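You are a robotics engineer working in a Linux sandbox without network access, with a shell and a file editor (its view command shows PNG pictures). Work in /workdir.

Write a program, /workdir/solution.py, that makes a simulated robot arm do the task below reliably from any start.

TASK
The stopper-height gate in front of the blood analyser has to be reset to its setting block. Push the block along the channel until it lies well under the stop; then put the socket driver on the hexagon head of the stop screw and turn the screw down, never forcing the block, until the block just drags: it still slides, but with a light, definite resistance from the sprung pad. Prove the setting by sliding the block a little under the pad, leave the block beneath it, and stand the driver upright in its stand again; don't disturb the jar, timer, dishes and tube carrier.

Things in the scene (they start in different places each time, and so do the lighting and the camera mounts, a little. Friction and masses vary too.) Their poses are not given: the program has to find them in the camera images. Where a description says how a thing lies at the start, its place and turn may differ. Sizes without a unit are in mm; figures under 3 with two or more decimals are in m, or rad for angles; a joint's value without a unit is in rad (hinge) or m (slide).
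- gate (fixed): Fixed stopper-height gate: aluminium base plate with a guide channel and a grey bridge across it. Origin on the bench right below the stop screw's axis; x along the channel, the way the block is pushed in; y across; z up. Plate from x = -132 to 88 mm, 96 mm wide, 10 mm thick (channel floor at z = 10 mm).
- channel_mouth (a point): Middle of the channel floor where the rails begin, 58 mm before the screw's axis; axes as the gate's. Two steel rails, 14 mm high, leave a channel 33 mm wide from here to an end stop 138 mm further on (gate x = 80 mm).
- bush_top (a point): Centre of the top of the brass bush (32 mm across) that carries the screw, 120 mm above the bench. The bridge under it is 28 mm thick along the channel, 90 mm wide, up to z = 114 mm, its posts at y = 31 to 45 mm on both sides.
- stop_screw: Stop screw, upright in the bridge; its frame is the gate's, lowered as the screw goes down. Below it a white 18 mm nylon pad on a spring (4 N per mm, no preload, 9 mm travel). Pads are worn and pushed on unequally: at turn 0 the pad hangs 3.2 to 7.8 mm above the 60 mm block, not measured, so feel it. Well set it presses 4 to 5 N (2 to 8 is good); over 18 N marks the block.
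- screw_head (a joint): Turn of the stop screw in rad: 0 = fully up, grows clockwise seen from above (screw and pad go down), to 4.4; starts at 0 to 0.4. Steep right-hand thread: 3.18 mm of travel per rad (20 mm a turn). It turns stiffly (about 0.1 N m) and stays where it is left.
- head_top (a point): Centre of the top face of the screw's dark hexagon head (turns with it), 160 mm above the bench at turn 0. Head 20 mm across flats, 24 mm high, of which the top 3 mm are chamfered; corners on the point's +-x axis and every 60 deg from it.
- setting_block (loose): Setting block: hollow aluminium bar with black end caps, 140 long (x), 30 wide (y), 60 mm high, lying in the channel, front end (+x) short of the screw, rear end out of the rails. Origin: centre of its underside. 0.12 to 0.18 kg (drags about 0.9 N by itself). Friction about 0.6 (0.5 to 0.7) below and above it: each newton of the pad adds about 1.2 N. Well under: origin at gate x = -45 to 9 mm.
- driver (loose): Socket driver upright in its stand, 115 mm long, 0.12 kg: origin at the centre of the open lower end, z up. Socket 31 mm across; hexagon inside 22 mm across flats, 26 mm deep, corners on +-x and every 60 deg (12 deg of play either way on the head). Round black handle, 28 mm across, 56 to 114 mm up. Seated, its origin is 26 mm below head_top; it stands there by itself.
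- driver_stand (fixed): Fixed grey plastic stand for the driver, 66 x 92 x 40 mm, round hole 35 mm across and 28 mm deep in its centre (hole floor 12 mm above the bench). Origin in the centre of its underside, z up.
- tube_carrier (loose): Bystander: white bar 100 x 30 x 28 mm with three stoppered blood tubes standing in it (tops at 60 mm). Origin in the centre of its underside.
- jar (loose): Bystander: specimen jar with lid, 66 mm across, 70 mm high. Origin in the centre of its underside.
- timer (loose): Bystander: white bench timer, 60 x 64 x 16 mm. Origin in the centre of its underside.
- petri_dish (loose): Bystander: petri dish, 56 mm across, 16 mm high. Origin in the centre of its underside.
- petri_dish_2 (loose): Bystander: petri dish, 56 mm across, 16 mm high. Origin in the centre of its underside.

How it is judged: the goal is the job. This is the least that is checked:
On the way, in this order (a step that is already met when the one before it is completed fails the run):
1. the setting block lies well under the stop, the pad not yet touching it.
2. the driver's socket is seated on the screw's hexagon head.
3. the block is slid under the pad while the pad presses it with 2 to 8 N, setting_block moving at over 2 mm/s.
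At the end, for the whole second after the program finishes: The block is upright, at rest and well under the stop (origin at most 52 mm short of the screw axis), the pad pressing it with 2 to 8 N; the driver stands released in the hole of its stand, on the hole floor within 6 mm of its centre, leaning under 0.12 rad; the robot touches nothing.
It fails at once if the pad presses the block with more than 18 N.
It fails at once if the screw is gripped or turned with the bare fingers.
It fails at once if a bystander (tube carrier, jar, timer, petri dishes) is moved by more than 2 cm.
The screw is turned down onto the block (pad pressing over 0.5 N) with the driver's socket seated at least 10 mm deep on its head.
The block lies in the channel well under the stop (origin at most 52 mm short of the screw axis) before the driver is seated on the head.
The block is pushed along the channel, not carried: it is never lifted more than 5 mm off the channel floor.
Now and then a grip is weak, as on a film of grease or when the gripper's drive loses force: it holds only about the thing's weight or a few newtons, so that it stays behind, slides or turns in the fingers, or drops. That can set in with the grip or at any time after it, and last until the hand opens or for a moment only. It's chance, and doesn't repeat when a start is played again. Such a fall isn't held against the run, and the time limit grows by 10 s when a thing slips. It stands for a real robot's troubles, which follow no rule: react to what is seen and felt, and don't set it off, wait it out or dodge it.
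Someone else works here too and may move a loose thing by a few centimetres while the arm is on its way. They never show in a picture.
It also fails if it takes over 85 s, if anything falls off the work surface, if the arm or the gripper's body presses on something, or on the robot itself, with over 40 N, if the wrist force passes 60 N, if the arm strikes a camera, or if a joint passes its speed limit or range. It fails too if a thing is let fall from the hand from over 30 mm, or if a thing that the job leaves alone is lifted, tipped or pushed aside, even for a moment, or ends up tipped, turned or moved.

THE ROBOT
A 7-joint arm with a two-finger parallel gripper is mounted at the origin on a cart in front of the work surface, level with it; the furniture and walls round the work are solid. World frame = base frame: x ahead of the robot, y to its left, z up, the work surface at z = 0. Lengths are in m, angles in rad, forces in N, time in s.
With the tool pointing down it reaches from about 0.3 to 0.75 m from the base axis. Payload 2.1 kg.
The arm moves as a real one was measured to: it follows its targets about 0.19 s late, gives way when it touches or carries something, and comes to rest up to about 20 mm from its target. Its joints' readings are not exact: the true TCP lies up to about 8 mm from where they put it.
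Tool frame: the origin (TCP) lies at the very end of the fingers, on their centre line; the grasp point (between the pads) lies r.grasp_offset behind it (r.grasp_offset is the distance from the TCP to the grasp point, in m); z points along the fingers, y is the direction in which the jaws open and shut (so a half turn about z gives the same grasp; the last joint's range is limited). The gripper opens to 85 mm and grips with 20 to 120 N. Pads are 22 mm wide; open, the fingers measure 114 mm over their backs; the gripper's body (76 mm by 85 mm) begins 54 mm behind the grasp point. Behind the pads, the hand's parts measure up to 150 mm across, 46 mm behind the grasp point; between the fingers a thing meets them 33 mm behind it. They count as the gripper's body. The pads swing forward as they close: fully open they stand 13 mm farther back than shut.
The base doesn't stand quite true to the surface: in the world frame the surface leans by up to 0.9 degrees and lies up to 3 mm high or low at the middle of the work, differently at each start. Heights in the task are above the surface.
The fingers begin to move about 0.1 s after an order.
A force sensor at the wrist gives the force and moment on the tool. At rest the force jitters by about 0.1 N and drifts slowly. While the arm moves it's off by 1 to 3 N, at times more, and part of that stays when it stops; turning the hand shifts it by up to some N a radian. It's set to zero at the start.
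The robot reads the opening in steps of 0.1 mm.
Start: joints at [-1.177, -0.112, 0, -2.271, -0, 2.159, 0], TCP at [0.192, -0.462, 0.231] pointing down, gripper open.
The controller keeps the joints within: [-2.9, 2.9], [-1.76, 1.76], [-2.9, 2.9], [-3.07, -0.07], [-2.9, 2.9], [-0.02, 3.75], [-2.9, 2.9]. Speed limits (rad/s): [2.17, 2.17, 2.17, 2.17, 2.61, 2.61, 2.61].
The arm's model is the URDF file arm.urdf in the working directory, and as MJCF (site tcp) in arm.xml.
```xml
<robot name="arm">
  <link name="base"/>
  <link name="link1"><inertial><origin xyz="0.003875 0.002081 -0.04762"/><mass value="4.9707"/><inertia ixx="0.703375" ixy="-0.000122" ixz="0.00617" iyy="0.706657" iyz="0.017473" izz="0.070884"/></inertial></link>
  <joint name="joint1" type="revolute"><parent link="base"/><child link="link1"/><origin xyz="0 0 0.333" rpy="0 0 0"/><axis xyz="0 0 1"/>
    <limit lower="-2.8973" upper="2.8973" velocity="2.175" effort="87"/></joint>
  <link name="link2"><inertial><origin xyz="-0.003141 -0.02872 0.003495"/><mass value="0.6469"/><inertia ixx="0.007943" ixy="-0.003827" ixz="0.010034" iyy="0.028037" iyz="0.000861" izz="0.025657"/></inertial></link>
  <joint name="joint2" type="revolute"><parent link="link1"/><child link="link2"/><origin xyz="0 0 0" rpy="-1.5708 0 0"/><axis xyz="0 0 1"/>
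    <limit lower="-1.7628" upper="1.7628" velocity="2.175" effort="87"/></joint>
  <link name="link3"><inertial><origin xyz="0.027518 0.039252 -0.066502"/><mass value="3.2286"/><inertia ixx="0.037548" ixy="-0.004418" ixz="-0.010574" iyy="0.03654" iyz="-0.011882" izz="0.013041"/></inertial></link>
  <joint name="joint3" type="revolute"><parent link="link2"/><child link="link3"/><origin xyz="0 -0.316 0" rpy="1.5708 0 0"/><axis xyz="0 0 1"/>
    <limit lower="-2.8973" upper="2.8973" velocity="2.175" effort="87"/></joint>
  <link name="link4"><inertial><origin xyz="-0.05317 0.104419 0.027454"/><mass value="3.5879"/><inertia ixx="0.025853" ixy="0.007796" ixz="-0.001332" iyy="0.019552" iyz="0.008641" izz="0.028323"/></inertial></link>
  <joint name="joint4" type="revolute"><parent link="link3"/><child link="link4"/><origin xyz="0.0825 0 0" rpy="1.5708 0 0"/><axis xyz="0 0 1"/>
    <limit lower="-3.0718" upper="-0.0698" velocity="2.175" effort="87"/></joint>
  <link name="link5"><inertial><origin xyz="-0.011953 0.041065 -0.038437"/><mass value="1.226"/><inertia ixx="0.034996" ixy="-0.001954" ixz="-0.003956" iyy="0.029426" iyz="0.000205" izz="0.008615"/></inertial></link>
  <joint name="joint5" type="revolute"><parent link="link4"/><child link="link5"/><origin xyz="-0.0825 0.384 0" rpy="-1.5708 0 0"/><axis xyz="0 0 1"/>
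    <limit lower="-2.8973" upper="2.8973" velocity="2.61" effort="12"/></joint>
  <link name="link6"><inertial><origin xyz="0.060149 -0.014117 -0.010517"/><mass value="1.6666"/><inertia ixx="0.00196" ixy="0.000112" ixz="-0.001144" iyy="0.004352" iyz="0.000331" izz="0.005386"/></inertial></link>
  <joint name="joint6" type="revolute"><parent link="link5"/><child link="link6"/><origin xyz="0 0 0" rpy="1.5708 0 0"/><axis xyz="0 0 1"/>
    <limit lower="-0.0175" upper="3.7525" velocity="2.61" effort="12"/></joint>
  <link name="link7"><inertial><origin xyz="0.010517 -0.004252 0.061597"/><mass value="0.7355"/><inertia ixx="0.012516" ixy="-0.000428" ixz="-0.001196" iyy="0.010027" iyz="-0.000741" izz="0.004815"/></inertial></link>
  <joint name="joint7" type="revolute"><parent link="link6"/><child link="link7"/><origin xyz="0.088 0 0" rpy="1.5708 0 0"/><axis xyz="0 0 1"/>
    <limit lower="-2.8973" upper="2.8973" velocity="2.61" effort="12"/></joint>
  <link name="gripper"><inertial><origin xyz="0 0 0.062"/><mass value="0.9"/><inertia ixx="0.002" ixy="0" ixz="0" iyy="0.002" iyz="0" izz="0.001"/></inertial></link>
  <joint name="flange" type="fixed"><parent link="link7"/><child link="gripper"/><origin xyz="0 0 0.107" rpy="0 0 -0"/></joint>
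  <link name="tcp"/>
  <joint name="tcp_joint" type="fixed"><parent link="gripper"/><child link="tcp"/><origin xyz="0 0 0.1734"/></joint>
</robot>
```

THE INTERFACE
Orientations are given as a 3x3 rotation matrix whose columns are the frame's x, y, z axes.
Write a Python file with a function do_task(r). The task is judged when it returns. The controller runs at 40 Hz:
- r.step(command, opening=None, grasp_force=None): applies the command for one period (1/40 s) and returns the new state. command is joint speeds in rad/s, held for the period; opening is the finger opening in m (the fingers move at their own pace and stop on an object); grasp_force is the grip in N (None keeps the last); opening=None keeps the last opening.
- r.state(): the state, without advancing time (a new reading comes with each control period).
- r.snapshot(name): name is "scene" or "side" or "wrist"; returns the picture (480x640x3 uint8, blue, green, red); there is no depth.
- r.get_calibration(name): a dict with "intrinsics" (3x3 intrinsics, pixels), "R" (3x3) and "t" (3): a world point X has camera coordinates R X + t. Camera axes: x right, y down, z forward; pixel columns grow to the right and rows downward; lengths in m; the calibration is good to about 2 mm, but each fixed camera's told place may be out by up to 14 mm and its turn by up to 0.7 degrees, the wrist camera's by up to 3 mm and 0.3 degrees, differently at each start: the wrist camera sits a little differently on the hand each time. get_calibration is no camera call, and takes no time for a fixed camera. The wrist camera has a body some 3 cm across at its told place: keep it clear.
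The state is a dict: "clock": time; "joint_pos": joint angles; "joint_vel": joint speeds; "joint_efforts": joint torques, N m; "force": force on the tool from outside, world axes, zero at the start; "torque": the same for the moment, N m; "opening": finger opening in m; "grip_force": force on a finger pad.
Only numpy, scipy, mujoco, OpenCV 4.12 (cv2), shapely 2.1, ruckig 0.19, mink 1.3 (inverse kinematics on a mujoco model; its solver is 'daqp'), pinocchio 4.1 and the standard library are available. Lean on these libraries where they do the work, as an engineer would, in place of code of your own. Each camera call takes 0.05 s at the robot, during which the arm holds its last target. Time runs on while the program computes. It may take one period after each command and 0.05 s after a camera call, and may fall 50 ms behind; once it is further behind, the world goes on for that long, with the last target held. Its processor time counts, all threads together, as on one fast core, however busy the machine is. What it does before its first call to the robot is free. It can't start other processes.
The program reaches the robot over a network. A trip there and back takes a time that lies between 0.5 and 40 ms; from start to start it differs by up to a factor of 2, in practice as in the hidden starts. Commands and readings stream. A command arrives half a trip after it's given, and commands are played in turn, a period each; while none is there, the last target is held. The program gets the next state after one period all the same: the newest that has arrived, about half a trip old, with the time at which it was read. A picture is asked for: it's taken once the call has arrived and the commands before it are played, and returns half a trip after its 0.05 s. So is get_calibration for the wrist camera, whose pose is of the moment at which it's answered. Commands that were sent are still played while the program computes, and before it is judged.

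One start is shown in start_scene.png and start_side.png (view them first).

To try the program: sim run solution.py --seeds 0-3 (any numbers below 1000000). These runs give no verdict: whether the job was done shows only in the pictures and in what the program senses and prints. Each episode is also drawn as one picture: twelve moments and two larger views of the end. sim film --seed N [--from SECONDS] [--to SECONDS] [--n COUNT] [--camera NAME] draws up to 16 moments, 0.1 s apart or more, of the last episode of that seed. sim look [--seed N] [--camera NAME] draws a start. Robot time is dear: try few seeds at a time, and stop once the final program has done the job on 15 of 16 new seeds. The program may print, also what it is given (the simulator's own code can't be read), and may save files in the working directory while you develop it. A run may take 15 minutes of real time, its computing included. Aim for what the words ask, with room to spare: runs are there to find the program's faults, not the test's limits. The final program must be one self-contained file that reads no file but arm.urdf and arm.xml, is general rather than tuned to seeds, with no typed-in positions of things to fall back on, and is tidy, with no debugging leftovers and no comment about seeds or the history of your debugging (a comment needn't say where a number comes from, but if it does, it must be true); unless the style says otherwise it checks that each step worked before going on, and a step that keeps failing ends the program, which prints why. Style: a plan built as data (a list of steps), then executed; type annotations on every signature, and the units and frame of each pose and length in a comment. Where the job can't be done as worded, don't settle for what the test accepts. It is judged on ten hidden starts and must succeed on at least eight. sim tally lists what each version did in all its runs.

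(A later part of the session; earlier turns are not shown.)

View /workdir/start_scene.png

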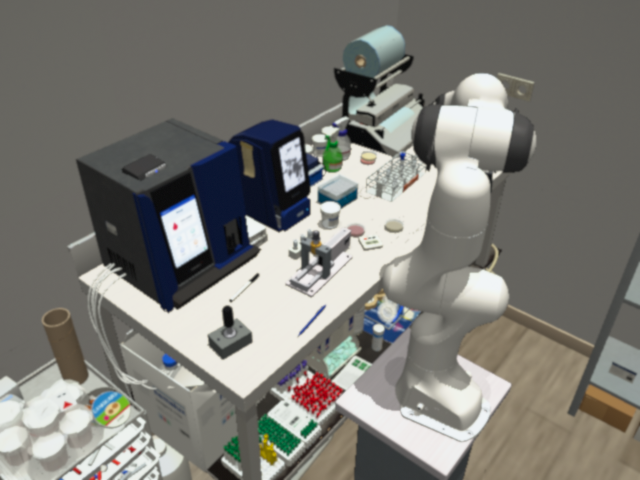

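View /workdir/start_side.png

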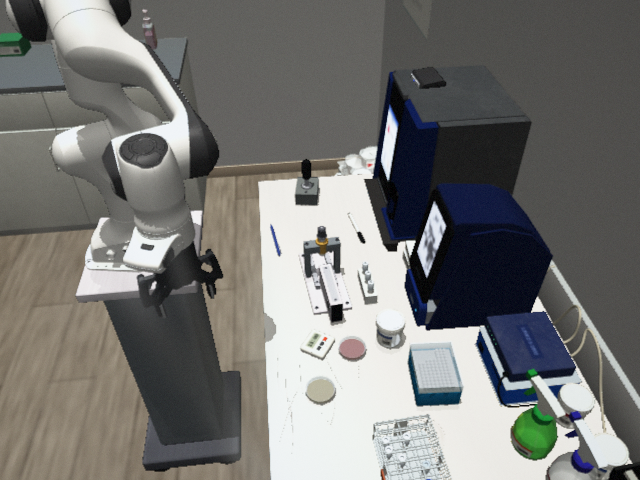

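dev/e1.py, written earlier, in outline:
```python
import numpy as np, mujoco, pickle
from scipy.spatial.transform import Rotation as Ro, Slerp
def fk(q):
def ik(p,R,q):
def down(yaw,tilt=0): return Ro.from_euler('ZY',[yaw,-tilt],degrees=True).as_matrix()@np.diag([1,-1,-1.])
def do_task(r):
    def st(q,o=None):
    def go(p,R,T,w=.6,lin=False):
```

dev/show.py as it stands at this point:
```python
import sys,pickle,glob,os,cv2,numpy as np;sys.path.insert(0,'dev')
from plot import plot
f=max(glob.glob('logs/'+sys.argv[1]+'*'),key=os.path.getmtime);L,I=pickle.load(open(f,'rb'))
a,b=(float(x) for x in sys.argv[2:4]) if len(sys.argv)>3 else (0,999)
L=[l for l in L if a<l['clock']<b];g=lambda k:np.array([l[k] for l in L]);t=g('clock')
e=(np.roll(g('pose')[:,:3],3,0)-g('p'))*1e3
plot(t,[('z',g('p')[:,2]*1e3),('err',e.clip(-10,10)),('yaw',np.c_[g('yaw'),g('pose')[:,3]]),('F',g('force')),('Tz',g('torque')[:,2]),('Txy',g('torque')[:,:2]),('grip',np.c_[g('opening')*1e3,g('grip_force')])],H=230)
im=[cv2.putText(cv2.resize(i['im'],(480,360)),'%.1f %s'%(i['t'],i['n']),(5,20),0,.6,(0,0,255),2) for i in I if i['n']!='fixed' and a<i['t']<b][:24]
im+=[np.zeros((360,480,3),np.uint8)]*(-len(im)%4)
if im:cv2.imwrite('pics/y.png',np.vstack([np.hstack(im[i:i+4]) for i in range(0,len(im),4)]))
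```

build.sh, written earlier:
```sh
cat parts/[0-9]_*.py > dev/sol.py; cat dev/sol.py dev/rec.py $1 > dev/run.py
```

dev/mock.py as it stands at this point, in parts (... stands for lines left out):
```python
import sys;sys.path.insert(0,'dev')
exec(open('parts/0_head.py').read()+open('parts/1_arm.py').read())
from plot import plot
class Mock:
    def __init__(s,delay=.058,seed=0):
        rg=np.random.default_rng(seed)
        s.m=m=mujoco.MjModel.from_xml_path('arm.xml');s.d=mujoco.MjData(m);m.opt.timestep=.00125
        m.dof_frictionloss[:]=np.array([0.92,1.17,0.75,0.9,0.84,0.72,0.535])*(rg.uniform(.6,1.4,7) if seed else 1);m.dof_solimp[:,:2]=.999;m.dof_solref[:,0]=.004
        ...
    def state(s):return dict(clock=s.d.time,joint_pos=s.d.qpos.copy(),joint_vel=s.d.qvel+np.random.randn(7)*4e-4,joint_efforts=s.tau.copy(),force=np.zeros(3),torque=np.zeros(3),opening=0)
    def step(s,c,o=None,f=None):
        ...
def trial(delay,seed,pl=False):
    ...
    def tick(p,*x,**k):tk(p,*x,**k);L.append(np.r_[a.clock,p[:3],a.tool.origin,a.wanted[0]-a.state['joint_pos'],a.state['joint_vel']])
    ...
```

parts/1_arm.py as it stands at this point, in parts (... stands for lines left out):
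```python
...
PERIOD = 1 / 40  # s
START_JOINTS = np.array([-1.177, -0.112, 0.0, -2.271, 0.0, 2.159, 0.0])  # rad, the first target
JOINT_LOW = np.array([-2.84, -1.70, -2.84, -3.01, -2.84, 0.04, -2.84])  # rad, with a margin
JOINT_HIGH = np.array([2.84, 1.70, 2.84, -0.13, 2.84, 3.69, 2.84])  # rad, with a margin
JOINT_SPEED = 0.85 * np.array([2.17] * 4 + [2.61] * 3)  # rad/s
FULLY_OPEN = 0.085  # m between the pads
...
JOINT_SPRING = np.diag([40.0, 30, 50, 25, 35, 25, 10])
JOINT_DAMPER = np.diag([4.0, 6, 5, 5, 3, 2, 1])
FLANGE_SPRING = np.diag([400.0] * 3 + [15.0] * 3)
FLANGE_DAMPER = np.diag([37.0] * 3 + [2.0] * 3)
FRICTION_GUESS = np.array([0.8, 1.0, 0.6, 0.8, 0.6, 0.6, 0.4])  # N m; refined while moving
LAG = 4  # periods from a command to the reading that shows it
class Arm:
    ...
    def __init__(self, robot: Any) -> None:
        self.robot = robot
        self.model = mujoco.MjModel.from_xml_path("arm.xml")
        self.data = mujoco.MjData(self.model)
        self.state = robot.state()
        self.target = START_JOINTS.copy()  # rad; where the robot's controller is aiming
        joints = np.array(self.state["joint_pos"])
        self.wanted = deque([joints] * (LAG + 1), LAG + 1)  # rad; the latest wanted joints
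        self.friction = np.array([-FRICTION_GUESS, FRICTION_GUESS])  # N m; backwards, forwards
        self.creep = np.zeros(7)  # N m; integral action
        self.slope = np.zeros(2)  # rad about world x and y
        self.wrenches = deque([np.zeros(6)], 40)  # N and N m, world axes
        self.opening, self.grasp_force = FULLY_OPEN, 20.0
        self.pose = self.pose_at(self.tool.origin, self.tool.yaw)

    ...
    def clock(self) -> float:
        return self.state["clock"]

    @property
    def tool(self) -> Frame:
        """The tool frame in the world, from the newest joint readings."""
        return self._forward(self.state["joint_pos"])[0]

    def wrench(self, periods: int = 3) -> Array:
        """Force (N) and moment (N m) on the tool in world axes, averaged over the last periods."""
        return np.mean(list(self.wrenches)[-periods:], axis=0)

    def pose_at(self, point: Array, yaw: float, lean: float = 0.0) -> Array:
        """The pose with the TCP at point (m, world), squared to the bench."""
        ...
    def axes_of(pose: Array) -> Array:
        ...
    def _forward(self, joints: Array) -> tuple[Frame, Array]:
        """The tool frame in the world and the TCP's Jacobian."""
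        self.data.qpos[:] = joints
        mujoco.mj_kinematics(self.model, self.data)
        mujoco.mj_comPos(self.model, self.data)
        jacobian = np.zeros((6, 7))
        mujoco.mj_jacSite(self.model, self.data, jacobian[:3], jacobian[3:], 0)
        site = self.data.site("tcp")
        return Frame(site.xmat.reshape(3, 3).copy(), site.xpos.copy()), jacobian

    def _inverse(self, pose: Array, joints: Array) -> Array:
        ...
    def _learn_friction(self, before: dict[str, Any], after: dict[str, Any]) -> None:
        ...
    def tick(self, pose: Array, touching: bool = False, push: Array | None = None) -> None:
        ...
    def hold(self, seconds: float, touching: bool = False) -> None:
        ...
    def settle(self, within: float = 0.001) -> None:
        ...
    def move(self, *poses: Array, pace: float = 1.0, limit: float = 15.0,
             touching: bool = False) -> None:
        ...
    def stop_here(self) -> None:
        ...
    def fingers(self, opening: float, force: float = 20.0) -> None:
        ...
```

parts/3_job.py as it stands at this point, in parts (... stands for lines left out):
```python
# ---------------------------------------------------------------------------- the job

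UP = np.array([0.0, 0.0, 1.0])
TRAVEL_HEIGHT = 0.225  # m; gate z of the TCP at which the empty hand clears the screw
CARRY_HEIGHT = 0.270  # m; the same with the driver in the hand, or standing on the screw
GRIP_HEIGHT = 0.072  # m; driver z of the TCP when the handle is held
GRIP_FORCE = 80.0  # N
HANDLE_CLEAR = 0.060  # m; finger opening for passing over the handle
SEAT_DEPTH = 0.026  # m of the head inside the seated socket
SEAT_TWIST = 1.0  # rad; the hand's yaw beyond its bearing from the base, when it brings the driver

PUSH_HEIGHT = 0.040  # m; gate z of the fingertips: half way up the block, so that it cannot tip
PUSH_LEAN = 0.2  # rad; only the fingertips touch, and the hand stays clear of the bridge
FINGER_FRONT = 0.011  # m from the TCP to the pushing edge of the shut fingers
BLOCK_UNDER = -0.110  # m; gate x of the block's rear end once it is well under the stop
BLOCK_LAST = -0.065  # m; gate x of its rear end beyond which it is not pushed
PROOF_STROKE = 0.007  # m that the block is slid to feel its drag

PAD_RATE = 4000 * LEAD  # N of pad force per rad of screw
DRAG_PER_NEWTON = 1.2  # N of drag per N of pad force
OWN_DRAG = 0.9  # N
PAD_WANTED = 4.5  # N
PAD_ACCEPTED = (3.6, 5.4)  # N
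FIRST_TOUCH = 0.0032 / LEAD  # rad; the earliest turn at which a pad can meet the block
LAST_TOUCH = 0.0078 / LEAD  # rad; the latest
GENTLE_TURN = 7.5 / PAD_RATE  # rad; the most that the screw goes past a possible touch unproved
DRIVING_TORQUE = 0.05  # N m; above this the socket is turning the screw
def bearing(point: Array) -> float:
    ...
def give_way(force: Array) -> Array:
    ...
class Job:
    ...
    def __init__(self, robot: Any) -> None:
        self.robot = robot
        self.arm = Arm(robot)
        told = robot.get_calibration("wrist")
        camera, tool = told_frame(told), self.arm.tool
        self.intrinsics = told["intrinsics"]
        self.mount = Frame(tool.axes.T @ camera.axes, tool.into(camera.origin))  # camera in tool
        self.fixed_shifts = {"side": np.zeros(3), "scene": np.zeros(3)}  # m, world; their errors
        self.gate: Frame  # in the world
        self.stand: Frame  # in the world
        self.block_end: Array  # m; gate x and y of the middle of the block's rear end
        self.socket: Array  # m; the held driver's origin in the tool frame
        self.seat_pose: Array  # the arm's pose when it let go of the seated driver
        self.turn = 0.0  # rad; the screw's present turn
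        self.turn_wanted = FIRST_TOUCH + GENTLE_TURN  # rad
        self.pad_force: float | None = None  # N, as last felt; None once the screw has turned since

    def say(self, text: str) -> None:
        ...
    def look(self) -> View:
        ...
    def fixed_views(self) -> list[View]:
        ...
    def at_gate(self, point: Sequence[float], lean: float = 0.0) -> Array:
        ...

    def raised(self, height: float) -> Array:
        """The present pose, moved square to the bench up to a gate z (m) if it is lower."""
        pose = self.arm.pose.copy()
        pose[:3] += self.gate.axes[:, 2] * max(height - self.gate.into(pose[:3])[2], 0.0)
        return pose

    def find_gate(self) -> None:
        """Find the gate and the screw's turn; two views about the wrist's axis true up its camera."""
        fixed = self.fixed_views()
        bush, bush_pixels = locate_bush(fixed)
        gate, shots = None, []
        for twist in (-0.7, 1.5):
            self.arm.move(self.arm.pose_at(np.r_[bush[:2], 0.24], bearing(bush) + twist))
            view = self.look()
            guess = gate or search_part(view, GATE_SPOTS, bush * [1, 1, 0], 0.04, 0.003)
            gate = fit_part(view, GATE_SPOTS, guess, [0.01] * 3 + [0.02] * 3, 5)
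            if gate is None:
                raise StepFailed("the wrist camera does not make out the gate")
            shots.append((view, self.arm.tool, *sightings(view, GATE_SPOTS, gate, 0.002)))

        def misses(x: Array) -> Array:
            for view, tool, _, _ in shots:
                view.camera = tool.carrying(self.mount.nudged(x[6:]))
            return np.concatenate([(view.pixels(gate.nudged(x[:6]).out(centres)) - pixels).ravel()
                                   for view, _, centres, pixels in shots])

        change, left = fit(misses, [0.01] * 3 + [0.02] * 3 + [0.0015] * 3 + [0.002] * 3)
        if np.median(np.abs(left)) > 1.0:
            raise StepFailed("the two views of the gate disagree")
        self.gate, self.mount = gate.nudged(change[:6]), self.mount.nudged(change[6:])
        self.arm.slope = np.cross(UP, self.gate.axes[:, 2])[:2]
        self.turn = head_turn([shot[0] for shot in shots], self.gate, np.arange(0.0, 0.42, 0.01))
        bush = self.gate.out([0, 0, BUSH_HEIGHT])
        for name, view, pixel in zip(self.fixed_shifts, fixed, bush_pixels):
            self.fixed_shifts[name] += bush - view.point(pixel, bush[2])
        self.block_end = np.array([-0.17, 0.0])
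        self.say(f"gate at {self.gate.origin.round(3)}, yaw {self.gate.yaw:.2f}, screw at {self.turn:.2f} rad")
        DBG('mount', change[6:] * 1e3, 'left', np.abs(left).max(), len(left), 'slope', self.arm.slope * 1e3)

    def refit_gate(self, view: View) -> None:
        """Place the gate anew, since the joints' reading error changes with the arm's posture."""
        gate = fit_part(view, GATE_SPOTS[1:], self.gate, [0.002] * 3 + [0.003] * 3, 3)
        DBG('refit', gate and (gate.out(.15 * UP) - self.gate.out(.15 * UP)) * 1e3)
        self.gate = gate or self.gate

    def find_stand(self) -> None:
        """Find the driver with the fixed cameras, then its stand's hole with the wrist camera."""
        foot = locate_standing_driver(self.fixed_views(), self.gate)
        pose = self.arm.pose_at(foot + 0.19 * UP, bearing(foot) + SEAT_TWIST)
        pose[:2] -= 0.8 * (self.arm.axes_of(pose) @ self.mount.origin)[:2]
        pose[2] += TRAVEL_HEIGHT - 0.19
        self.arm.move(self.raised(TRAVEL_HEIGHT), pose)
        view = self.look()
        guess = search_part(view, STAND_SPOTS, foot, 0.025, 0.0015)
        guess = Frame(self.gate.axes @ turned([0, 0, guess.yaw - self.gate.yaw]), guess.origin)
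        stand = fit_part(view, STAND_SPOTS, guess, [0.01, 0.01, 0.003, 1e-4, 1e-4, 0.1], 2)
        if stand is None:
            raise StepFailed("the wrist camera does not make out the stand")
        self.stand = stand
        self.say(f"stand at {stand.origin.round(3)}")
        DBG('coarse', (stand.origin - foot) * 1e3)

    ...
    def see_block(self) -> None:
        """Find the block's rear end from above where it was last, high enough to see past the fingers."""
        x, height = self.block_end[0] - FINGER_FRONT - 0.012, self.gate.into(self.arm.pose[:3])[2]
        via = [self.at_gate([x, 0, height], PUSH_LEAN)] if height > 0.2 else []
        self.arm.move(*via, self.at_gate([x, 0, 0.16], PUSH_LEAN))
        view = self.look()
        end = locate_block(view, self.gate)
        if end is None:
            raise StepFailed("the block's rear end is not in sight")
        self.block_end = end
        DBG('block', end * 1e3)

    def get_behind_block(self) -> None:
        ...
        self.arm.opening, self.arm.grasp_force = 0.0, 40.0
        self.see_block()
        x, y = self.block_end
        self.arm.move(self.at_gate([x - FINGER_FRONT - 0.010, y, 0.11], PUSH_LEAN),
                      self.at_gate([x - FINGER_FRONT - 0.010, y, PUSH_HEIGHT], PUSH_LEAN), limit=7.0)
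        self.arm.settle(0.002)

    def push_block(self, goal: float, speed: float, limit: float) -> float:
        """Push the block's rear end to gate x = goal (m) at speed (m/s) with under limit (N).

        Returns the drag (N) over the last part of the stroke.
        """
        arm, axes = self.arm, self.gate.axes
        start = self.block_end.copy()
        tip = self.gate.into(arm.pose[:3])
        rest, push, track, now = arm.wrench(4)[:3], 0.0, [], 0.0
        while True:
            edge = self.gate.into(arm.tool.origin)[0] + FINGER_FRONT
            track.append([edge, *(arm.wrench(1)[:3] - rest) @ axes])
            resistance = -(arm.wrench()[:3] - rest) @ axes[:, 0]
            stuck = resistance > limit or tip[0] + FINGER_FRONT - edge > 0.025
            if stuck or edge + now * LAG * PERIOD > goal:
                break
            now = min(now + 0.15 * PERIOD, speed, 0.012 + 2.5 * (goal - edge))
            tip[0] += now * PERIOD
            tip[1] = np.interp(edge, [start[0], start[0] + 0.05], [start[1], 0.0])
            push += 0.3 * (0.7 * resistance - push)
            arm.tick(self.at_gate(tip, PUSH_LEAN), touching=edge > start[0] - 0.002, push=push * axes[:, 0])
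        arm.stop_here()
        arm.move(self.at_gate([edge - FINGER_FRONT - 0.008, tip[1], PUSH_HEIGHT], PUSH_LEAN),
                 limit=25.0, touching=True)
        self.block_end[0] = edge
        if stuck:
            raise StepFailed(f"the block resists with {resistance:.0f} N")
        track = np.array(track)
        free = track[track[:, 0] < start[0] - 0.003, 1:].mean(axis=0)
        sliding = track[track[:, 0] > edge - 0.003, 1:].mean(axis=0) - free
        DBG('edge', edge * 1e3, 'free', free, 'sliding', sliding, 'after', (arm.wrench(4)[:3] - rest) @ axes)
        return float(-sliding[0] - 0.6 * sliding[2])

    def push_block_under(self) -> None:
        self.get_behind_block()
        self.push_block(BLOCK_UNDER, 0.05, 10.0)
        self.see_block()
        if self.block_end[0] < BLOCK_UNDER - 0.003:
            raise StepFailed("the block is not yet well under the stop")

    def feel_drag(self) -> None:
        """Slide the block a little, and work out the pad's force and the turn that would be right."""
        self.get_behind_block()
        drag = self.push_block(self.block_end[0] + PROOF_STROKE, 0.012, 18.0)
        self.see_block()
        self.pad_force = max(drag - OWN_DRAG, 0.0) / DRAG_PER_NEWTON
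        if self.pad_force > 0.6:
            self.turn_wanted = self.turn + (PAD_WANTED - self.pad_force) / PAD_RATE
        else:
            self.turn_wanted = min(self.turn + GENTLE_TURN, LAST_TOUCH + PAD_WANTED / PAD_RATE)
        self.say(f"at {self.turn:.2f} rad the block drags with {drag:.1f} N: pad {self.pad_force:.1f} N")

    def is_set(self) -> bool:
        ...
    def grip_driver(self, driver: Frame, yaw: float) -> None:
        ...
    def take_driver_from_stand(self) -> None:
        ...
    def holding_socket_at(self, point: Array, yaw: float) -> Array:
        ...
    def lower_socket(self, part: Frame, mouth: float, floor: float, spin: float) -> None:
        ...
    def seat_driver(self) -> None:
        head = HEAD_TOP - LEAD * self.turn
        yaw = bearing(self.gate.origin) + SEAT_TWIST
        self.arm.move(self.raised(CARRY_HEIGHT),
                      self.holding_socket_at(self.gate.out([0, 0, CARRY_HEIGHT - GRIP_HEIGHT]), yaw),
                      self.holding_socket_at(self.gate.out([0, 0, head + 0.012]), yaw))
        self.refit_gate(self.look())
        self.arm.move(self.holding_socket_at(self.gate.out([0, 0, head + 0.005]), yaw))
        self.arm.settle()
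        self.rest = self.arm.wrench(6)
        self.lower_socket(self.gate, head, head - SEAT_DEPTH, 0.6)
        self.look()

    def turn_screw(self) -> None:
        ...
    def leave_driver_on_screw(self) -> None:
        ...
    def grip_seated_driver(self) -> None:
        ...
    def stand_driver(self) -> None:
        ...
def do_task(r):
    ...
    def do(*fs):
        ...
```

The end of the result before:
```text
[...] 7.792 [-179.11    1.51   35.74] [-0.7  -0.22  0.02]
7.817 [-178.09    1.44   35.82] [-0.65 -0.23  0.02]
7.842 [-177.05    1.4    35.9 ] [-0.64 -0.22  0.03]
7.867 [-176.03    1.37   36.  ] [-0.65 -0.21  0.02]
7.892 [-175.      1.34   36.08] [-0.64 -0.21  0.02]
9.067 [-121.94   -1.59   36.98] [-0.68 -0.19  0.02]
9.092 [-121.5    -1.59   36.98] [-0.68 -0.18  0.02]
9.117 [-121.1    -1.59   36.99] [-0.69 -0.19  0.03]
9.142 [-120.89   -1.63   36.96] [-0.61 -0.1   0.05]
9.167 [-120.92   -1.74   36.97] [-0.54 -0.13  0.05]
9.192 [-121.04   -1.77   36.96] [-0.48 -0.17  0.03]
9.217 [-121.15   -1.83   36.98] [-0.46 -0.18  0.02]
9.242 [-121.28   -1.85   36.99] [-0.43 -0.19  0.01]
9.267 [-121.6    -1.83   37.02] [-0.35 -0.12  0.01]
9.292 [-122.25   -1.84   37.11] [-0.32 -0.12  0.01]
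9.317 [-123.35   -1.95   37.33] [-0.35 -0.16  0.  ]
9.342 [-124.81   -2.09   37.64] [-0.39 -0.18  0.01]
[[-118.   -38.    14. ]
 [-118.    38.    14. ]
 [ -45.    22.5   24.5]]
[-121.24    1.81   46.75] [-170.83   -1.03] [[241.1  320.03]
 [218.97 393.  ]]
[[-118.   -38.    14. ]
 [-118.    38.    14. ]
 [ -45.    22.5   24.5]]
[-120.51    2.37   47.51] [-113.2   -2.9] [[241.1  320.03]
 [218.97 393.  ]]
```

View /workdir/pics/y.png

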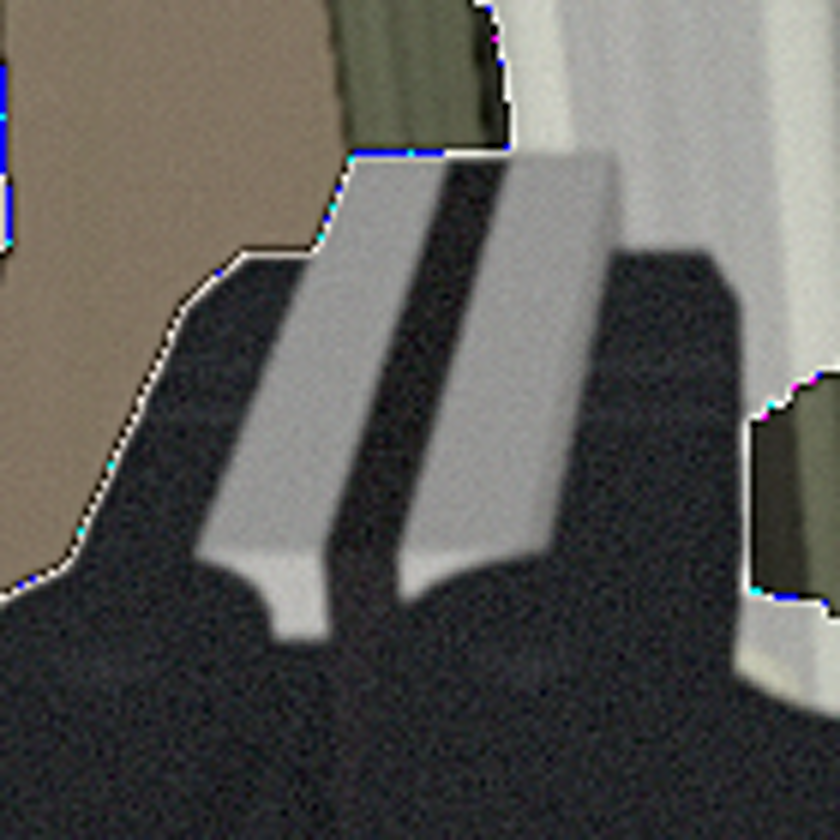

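```bash
cd /workdir; cat > dev/x1.py <<'E'
def _do(r):
    j=Job(r);j.find_gate();a=j.arm
    P=a.pose_at(j.gate.out([0,0,.22]),0.3);a.move(P);j.look()
    for k,s in ((1,.02),(1,-.02),(0,.02),(0,-.02),(2,.02),(2,-.02),(3,.3),(3,-.3),(4,.1),(4,-.1),(5,.1),(5,-.1),(1,.02),(1,-.02)):
        Q=P.copy();Q[k]+=s;a.move(Q);a.move(P,pace=.6);j.look()
E
sh dev/build.sh dev/x1.py; sim run dev/run.py --seeds 2; cat > dev/a5.py <<'E'
exec(open('dev/ld.py').read())
L,I=load();g=I[-1]['gate'];T=np.array([l['clock'] for l in L])
for i in I[2:]:
    h=fit_part(i['v'],GATE_SPOTS,g,[.01]*3+[.02]*3,5);l=L[np.searchsorted(T,i['t'])-1]
    print((h.out([0,0,.15])-g.out([0,0,.15]))*1e3,Rotation.from_matrix(h.axes@g.axes.T).as_rotvec()*1e3,l['joint_efforts'],(l['p']-l['pose'][:3])*1e3,round(head_turn([i['v']],h,np.arange(-.3,.7,.01)),2))
print(L[-1]['fr'])
E
python3 dev/a5.py
```

```text
seed 2: ran (23.24 s, 0.21 s of it while the program computed)
  peaks (forces smoothed over 0.04 s; joint_speed as a share of its limit): {'wrist_N': 2.16, 'joint_speed': 0.69}
  printed:
      4.4 s  gate at [ 0.52 -0.11  0.  ], yaw 1.42, screw at 0.14 rad
             mount [-0.95 -2.9  -1.   -2.29 -1.17 -0.13] left 0.491 34 slope [-4.5  -9.67]
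    logs/54367_18300.pk
seed 2 drawn, picture: /workdir/pics/film_5_2.png
1 run
[ 2.66 -1.2  -0.46] [2.94 0.81 0.1 ] [ -0.28 -28.34   0.36  24.56   0.57   2.53   0.51] [-0.56 -0.95 -0.19] 0.14
[-0.68  2.74  0.11] [-2.41  1.39  0.67] [ -0.49 -29.12   0.73  24.4    0.61   2.31  -0.52] [-0.24 -0.3  -0.28] 0.13
[ 0.29  0.33 -0.49] [0.03 0.98 1.19] [ -1.47 -29.47   0.84  23.21  -0.18   3.09   0.41] [-0.61  0.26  0.13] 0.21
[ 0.3   0.43 -0.58] [0.08 1.36 1.15] [  0.3  -29.92  -0.03  24.12   1.08   2.72  -0.24] [-0.25 -0.74 -0.35] 0.21
[ 0.32  0.34 -0.43] [0.24 0.89 1.44] [  0.15 -31.6   -0.08  22.55   0.58   2.91   0.12] [-0.48 -0.45 -0.29] 0.21
[ 0.34  0.32 -0.43] [0.04 0.58 1.06] [  0.18 -31.17   0.02  22.49   0.59   3.11   0.46] [-0.91 -0.72 -0.13] 0.21
[ 0.31  0.39 -0.55] [0.13 1.26 1.19] [  0.23 -31.58  -0.12  23.63   0.63   2.55   0.48] [-0.31 -0.38 -0.63] 0.21
[ 0.29  0.35 -0.38] [0.21 1.31 1.39] [  0.18 -32.03  -0.1   23.08   0.67   2.84  -0.24] [-0.21 -0.37 -1.05] 0.21
[ 0.1   0.37 -0.57] [0.55 1.42 1.52] [  0.07 -30.25  -0.11  23.96   0.66   1.63  -0.24] [-0.08 -0.23  0.21] 0.21
[ 0.3   0.35 -0.56] [0.49 1.32 1.19] [ -0.11 -29.45  -0.2   23.92   0.7    2.44   0.44] [-0.2  -0.15  0.03] 0.21
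[ 0.25  0.36 -0.49] [0.26 1.07 1.2 ] [ -0.02 -29.43  -0.09  24.16   0.64   2.45  -0.46] [-0.22 -0.14 -0.06] 0.21
[ 0.3   0.35 -0.74] [0.28 1.58 1.32] [  0.12 -29.47   0.07  23.98  -0.22   1.68   0.52] [-0.07 -1.08  0.32] 0.2
[ 0.32  0.43 -0.36] [0.32 1.11 1.42] [  0.1  -31.61   0.24  22.49   0.17   3.08   0.44] [-0.61 -1.02 -0.6 ] 0.2
[ 0.31  0.33 -0.3 ] [0.21 0.61 1.45] [  0.03 -31.56   0.08  22.64   0.85   2.74  -0.3 ] [-0.41 -0.4  -0.34] 0.21
[ 0.32  0.39 -0.51] [0.16 1.39 1.21] [  0.28 -29.52   0.33  24.24  -0.4    1.7    0.49] [-0.37 -0.58 -0.2 ] 0.2
[ 0.33  0.37 -0.58] [0.11 0.93 1.43] [  0.29 -29.56   0.46  24.28   0.23   2.83   0.5 ] [-0.51 -0.93 -0.42] 0.2
[ 0.35  0.36 -0.44] [0.28 0.92 0.79] [  0.21 -31.61   0.32  22.53   0.22   2.96   0.54] [-0.58 -0.43 -0.38] 0.21
[[-1.63 -3.06 -0.7  -0.   -1.   -0.8  -0.52]
 [ 0.29 -0.77  0.83  1.85  0.62  0.5   0.53]]
```

```bash
cd /workdir; cat > dev/a6.py <<'E'
exec(open('dev/ld.py').read())
import e1
L,I=pickle.load(open('dev/e1.pk','rb'));I=I[2:]
V=[View(i['im'],i['c']['intrinsics'],told_frame(i['c'])) for i in I];Q=[i['s']['joint_pos'] for i in I]
def tool(q):p,R,_=e1.fk(q);return Frame(R,p)
T=tool(Q[0]);M=Frame(T.axes.T@V[0].camera.axes,T.into(V[0].camera.origin))
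L2,I2=load('54367_17955');Tm=np.array([l['clock'] for l in L2])
for i in I2[2:]:V.append(i['v']);Q.append(L2[np.searchsorted(Tm,i['t'])-1]['joint_pos'])
g=I2[-1]['gate'];S={k:sightings(V[k],GATE_SPOTS,g,.006) for k in range(1,16)}
def mis(x,ks):
    o=[]
    for k in ks:
        V[k].camera=tool(Q[k]+np.r_[0,x[12:],0]).carrying(M.nudged(x[6:12]));o.append((V[k].pixels(g.nudged(x[:6]).out(S[k][0]))-S[k][1]).ravel())
    return np.concatenate(o)
for ks in (list(S),[12,13],[12,13,14],[12,13,14,15]):
    t=time.time();x,l=fit(lambda x:mis(x,ks),[.01]*3+[.01,.01,.02]+[.0015]*3+[.002]*3+[.008]*5);print(ks,x*1e3,time.time()-t,g.nudged(x[:6]).axes[:,2]*1e3)
    print(np.array([np.median(np.linalg.norm(mis(x,[k]).reshape(-1,2),axis=1)) for k in S]))
    for k in (2,3,6,7):
        s=search_part(V[k],STAND_SPOTS,np.array([.55,.215,0]),.02,.0015);s=fit_part(V[k],STAND_SPOTS,s,[.01,.01,.004,1e-4,1e-4,.1],2);print(s and s.origin*1e3,end='')
    print()
E
python3 dev/a6.py
```

```text
[1, 2, 3, 4, 5, 6, 7, 8, 9, 10, 11, 12, 13, 14, 15] [  6.16   6.09  -3.62   8.74 -12.85   8.    -0.2   -2.05   0.09   0.14   6.75 -14.3   -2.19   0.44  -8.43  15.29  -2.69] 0.14844632148742676 [ 11.42   1.5  999.93]
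[0.22 0.3  0.13 0.18 0.22 0.19 0.11 0.25 0.31 0.37 0.42 0.14 0.14 0.63 0.42]
[547.09 216.6   -1.74][547.7  217.37  -3.03][547.21 217.12  -1.72][547.14 217.05  -1.38]
[12, 13] [-0.05 -0.03 -0.05 -0.06  0.05  0.08  1.19 -1.57 -0.54 -0.09  1.59  0.43  0.03 -0.01 -0.03 -0.03 -0.04] 0.021161556243896484 [  0.96  13.09 999.91]
[5.3  0.33 0.34 0.27 2.29 5.41 6.1  1.44 2.11 2.06 8.48 0.13 0.16 5.22 4.31]
[555.29 212.92  -1.39][555.39 212.23  -0.77][553.53 214.89   2.67][553.81 214.74   1.87]
[12, 13, 14] [ 1.75  5.44 -0.93  7.61 -3.05 -0.89  1.16 -1.67 -0.22 -0.02  1.69  0.1  -4.74  0.78 -4.77  3.8  -7.61] 0.03612661361694336 [  8.97  11.02 999.9 ]
[2.32 0.26 0.36 0.27 1.95 2.74 3.66 0.67 3.56 3.59 1.45 0.12 0.18 0.26 1.37]
[549.92 213.2   -1.52][550.24 213.13  -1.74][548.83 214.65   1.9 ][548.97 214.53   1.56]
[12, 13, 14, 15] [ 1.67  5.69 -0.24  6.02 -7.64 -4.89  0.93 -1.53 -1.21 -0.33  2.61 -2.24 -7.55 -3.47 -8.7   8.13 -4.93] 0.04750227928161621 [  7.99   6.25 999.95]
[1.48 0.23 0.24 0.2  1.09 1.72 2.09 1.03 2.33 2.41 1.09 0.11 0.19 0.97 0.43]
[550.22 212.33   0.31][550.61 212.5   -0.2 ][549.03 213.13   2.85][549.14 212.99   2.64]
```

```bash
cd /workdir; sed -i 's/np.r_\[0,x\[12:\],0\]/np.r_[0,x[12:]]/; s/\[.008\]\*5/[.004,.004,.008,.012,.012,.012]/' dev/a6.py; python3 dev/a6.py
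```

```text
[1, 2, 3, 4, 5, 6, 7, 8, 9, 10, 11, 12, 13, 14, 15] [  7.43   6.11  -3.37   8.73 -13.56  11.05   1.09  -1.55  -0.13   0.34   1.82   0.02  -2.07   2.39  -8.64  16.5   -2.37 -17.08] 0.12218594551086426 [ 11.53   0.81 999.93]
[0.25 0.29 0.13 0.18 0.17 0.16 0.18 0.27 0.32 0.33 0.29 0.14 0.17 0.49 0.28]
[546.46 218.07  -1.44][547.   218.81  -2.63][546.63 218.56  -1.63][546.54 218.5   -1.17]
[12, 13] [-0.05 -0.02 -0.04 -0.05  0.07  0.05  1.19 -1.57 -0.54 -0.09  1.59  0.43  0.01 -0.   -0.03 -0.04 -0.08  0.05] 0.01828765869140625 [  0.97  13.11 999.91]
[5.3  0.33 0.34 0.27 2.29 5.41 6.11 1.43 2.12 2.07 8.46 0.13 0.16 5.21 4.3 ]
[555.29 212.92  -1.39][555.38 212.22  -0.77][553.53 214.89   2.68][553.81 214.74   1.88]
[12, 13, 14] [  3.04   5.67  -1.07   9.86  -6.87   3.5    1.17  -1.66  -0.22   0.01   1.66   0.23  -1.97  -0.19  -1.68   8.1  -10.25  -7.74] 0.035709381103515625 [ 11.72   7.55 999.9 ]
[1.46 0.22 0.29 0.26 1.49 1.43 1.98 0.32 2.11 2.19 0.86 0.12 0.18 0.46 1.09]
[548.86 214.23  -0.84][549.31 214.54  -1.56][548.56 215.17   1.23][548.65 215.05   1.1 ]
[12, 13, 14, 15] [  5.82   5.85  -1.4    9.47 -13.41   9.63   1.14  -1.55  -0.55   0.06   1.8   -0.02  -2.16  -0.6   -3.95  15.66  -7.9  -18.04] 0.03284573554992676 [ 12.24   1.05 999.92]
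[0.71 0.24 0.18 0.13 0.42 1.02 1.06 0.21 1.24 1.15 0.6  0.14 0.18 0.57 0.1 ]
[547.26 216.62   0.37][547.81 217.33  -0.79][547.76 216.8    0.49][547.71 216.7    0.8 ]
```

```bash
cd /workdir; python3 - <<'E'
s=open('parts/1_arm.py').read()
s=s.replace("""        joints = np.array(self.state["joint_pos"])
""","""        self.offsets = np.zeros(7)  # rad; true joint angles less their readings
        joints = np.array(self.state["joint_pos"])
""").replace("self.data.qpos[:] = joints\n","self.data.qpos[:] = joints + self.offsets\n")
s=s.replace("""    def wrench(self""",'''    def tool_with(self, joints: Array, offsets: Array) -> Frame:
        """The tool frame in the world at these joint readings, were they off by offsets (rad)."""
        return self._forward(joints + offsets - self.offsets)[0]

    def adopt_offsets(self, offsets: Array) -> None:
        """Correct the joint readings from now on, restating the pose so that the arm stays put."""
        self.offsets = offsets
        tool = self._forward(self.wanted[-1])[0]
        self.pose[[5, 6, 3]] += Rotation.from_matrix(tool.axes @ self.axes_of(self.pose).T).as_rotvec()
        self.pose[:3] = tool.origin

    def wrench(self''')
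open('parts/1_arm.py','w').write(s)
s=open('parts/3_job.py').read()
a=s.index("    def find_gate");b=s.index("    def find_stand")
s=s[:a]+'''    def survey(self, view: View, guess: Frame) -> None:
        """Add a view of the gate, then fit gate, camera mount and joint offsets to all such views."""
        self.shots.append((view, self.arm.state["joint_pos"], *sightings(view, GATE_SPOTS, guess, 0.007)))
        level = Frame(turned([0, 0, guess.yaw]), guess.origin * [1, 1, 0])

        def misses(x: Array) -> Array:
            mount = self.told_mount.nudged(x[6:12])
            for shot, joints, _, _ in self.shots:
                shot.camera = self.arm.tool_with(joints, np.r_[0.0, x[12:]]).carrying(mount)
            return np.concatenate([(shot.pixels(level.nudged(x[:6]).out(centres)) - pixels).ravel()
                                   for shot, _, centres, pixels in self.shots])

        x, left = fit(misses, GATE_SPREAD + MOUNT_SPREAD + OFFSET_SPREAD)
        if np.median(np.abs(left)) > 1.0:
            self.shots.pop()
            raise StepFailed("the views of the gate disagree")
        self.gate, self.mount = level.nudged(x[:6]), self.told_mount.nudged(x[6:12])
        self.arm.adopt_offsets(np.r_[0.0, x[12:]])
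        self.arm.slope = np.cross(UP, self.gate.axes[:, 2])[:2]
        DBG('survey', x[6:] * 1e3, 'left', np.abs(left).max(), len(left), 'slope', self.arm.slope * 1e3)

    def find_gate(self) -> None:
        """Find the gate and the screw's turn, from two views about the wrist's axis."""
        fixed = self.fixed_views()
        bush, bush_pixels = locate_bush(fixed)
        self.shots.clear()
        for twist in (-0.5, 1.5):
            self.arm.move(self.arm.pose_at(np.r_[bush[:2], 0.24], bearing(bush) + twist))
            view = self.look()
            guess = self.gate if self.shots else search_part(view, GATE_SPOTS, bush * [1, 1, 0], 0.04, 0.003)
            gate = fit_part(view, GATE_SPOTS, guess, [0.01] * 3 + [0.02] * 3, 5)
            if gate is None:
                raise StepFailed("the wrist camera does not make out the gate")
            self.survey(view, gate)
        self.turn = head_turn([shot[0] for shot in self.shots], self.gate, np.arange(0.0, 0.42, 0.01))
        bush = self.gate.out([0, 0, BUSH_HEIGHT])
        for name, view, pixel in zip(self.fixed_shifts, fixed, bush_pixels):
            self.fixed_shifts[name] += bush - view.point(pixel, bush[2])
        self.block_end = np.array([-0.17, 0.0])
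        self.say(f"gate at {self.gate.origin.round(3)}, yaw {self.gate.yaw:.2f}, screw at {self.turn:.2f} rad")

'''+s[b:]
s=s.replace("""  # camera in tool
""","""  # camera in tool
        self.told_mount = self.mount
        self.shots: list[tuple[View, Array, Array, Array]] = []  # view, joints, gate spots, their pixels
""").replace("self.refit_gate(self.look())","self.look()")
s=s.replace("""        end = locate_block(view""","""        if len(self.shots) < SURVEY_VIEWS:
            self.survey(view, self.gate)
        end = locate_block(view""")
s=s.replace("TRAVEL_HEIGHT = ","""SURVEY_VIEWS = 4  # the first views of the gate, which also calibrate the robot
GATE_SPREAD = [0.01, 0.01, 0.005, 0.01, 0.01, 0.03]  # m and rad; likely error of a level gate frame
MOUNT_SPREAD = [0.0015] * 3 + [0.002] * 3  # m and rad; likely error of the wrist camera's mount
OFFSET_SPREAD = [0.004, 0.004, 0.008, 0.012, 0.012, 0.012]  # rad; likely error of joints 2 to 7

TRAVEL_HEIGHT = """,1)
a=s.index("    def push_block(");b=s.index("    def push_block_under")
s=s[:a]+'''    def push_block(self, stroke: float, speed: float, limit: float) -> float:
        """Push the block on by stroke (m) at speed (m/s) with under limit (N); return its drag (N).

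        The push is read from the wrist's moment, which is much quieter than its force.
        """
        arm, axes = self.arm, self.gate.axes
        start, side = self.block_end
        tip = self.gate.into(arm.pose[:3])
        arm.hold(0.15)
        rest = arm.wrench(5)
        touch, push, pace, drags = None, 0.0, 0.0, []
        while True:
            edge = self.gate.into(arm.tool.origin)[0] + FINGER_FRONT
            wrench = arm.wrench(2) - rest
            resistance = wrench[3:] @ axes[:, 1] / PUSH_LEVER
            if touch is None and (edge > start + 0.004 or edge > start - 0.005 and resistance > 0.5):
                touch = edge
            gone = edge - (start + 0.004 if touch is None else touch)
            if gone > 0.4 * stroke:
                drags.append(resistance - PRESS_SHARE * wrench[:3] @ axes[:, 2])
            stuck = resistance > limit or tip[0] + FINGER_FRONT - edge > 0.025
            if stuck or gone + pace * 2 * PERIOD > stroke:
                break
            pace = min(pace + 0.15 * PERIOD, speed, 0.012 + 2.5 * (stroke - gone))
            tip[:2] = tip[0] + pace * PERIOD, np.interp(gone, [0.0, 0.05], [side, 0.0])
            push += 0.3 * (0.7 * resistance - push)
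            arm.tick(self.at_gate(tip, PUSH_LEAN), touching=touch is not None, push=push * axes[:, 0])
        DBG('start', start * 1e3, 'touch', touch * 1e3, 'edge', edge * 1e3, 'F', (arm.wrench(8) - rest).reshape(2, 3) .dot(axes).ravel(), np.array(drags)[-14:])
        arm.stop_here()
        arm.move(self.at_gate([edge - FINGER_FRONT - 0.008, tip[1], PUSH_HEIGHT], PUSH_LEAN),
                 limit=25.0, touching=True)
        self.block_end[0] = edge
        if stuck:
            raise StepFailed(f"the block resists with {resistance:.0f} N")
        return float(np.median(drags))

'''+s[b:]
s=s.replace("self.push_block(BLOCK_UNDER,","self.push_block(BLOCK_UNDER - self.block_end[0],").replace("self.block_end[0] + PROOF_STROKE","PROOF_STROKE")
s=s.replace("FINGER_FRONT = 0.011","PUSH_LEVER = 0.166  # m; height of the wrist sensor above the pushing fingertips\nPRESS_SHARE = 0.33  # N that the reading gains per N with which the fingertips press the block down\nFINGER_FRONT = 0.010").replace("BLOCK_UNDER = -0.110","BLOCK_UNDER = -0.109")
open('parts/3_job.py','w').write(s)
E
sh dev/build.sh; sim run dev/run.py --seeds 1; python3 dev/show.py '' 10 90
```

View /workdir/pics/y.png

View /workdir/pics/z.png

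```text
seed 1: stopped at 13.04 s: the arm or the gripper's body pressed on something with over 40 N (gripper body on blood_analyser_c0) (13.04 s, 0.17 s of it while the program computed)
  peaks (forces smoothed over 0.04 s; joint_speed as a share of its limit): {'wrist_N': 33.66, 'joint_speed': 0.85}
  printed:
      0.0 s  find_gate
             survey [-0.06 -0.05  0.21  0.07  0.27  0.08  0.36 -0.32 -1.29  7.22  2.22 -0.6 ] left 0.242 20 slope [-7.7   1.49]
             survey [ 1.25 -1.71 -0.33 -0.46  1.08  0.24  0.41 -0.1  -1.09  8.18  1.85 -0.43] left 0.735 40 slope [-6.49  0.85]
      4.8 s  gate at [0.48 0.07 0.  ], yaw 1.70, screw at 0.25 rad
      4.8 s  push_block_under
             survey [  1.2   -1.79  -0.24  -0.5    1.09  -0.24  -1.38  -0.21  -5.61  16.24  -5.63 -17.07] left 0.733 44 slope [-1.16 11.76]
             block [-171.44    0.06]
             start -171.442 touch -170.272 edge -108.535 F [-1.34 -0.21  0.59  0.03  0.3   0.01] [1.81 1.88 1.74 1.55 1.43 1.42 1.56 1.53 1.42 1.46 1.53 1.7  1.74 1.66]
             survey [  1.22  -1.7   -0.45  -0.42   1.07  -0.24  -0.98   0.65  -9.38  16.68  -1.2  -16.68] left 0.742 50 slope [-0.93 11.62]
             block [-106.7    -2.02]
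     11.7 s  find_stand
    logs/54367_18761.pk
seed 1 drawn, picture: /workdir/pics/film_6_1.png
1 run
```

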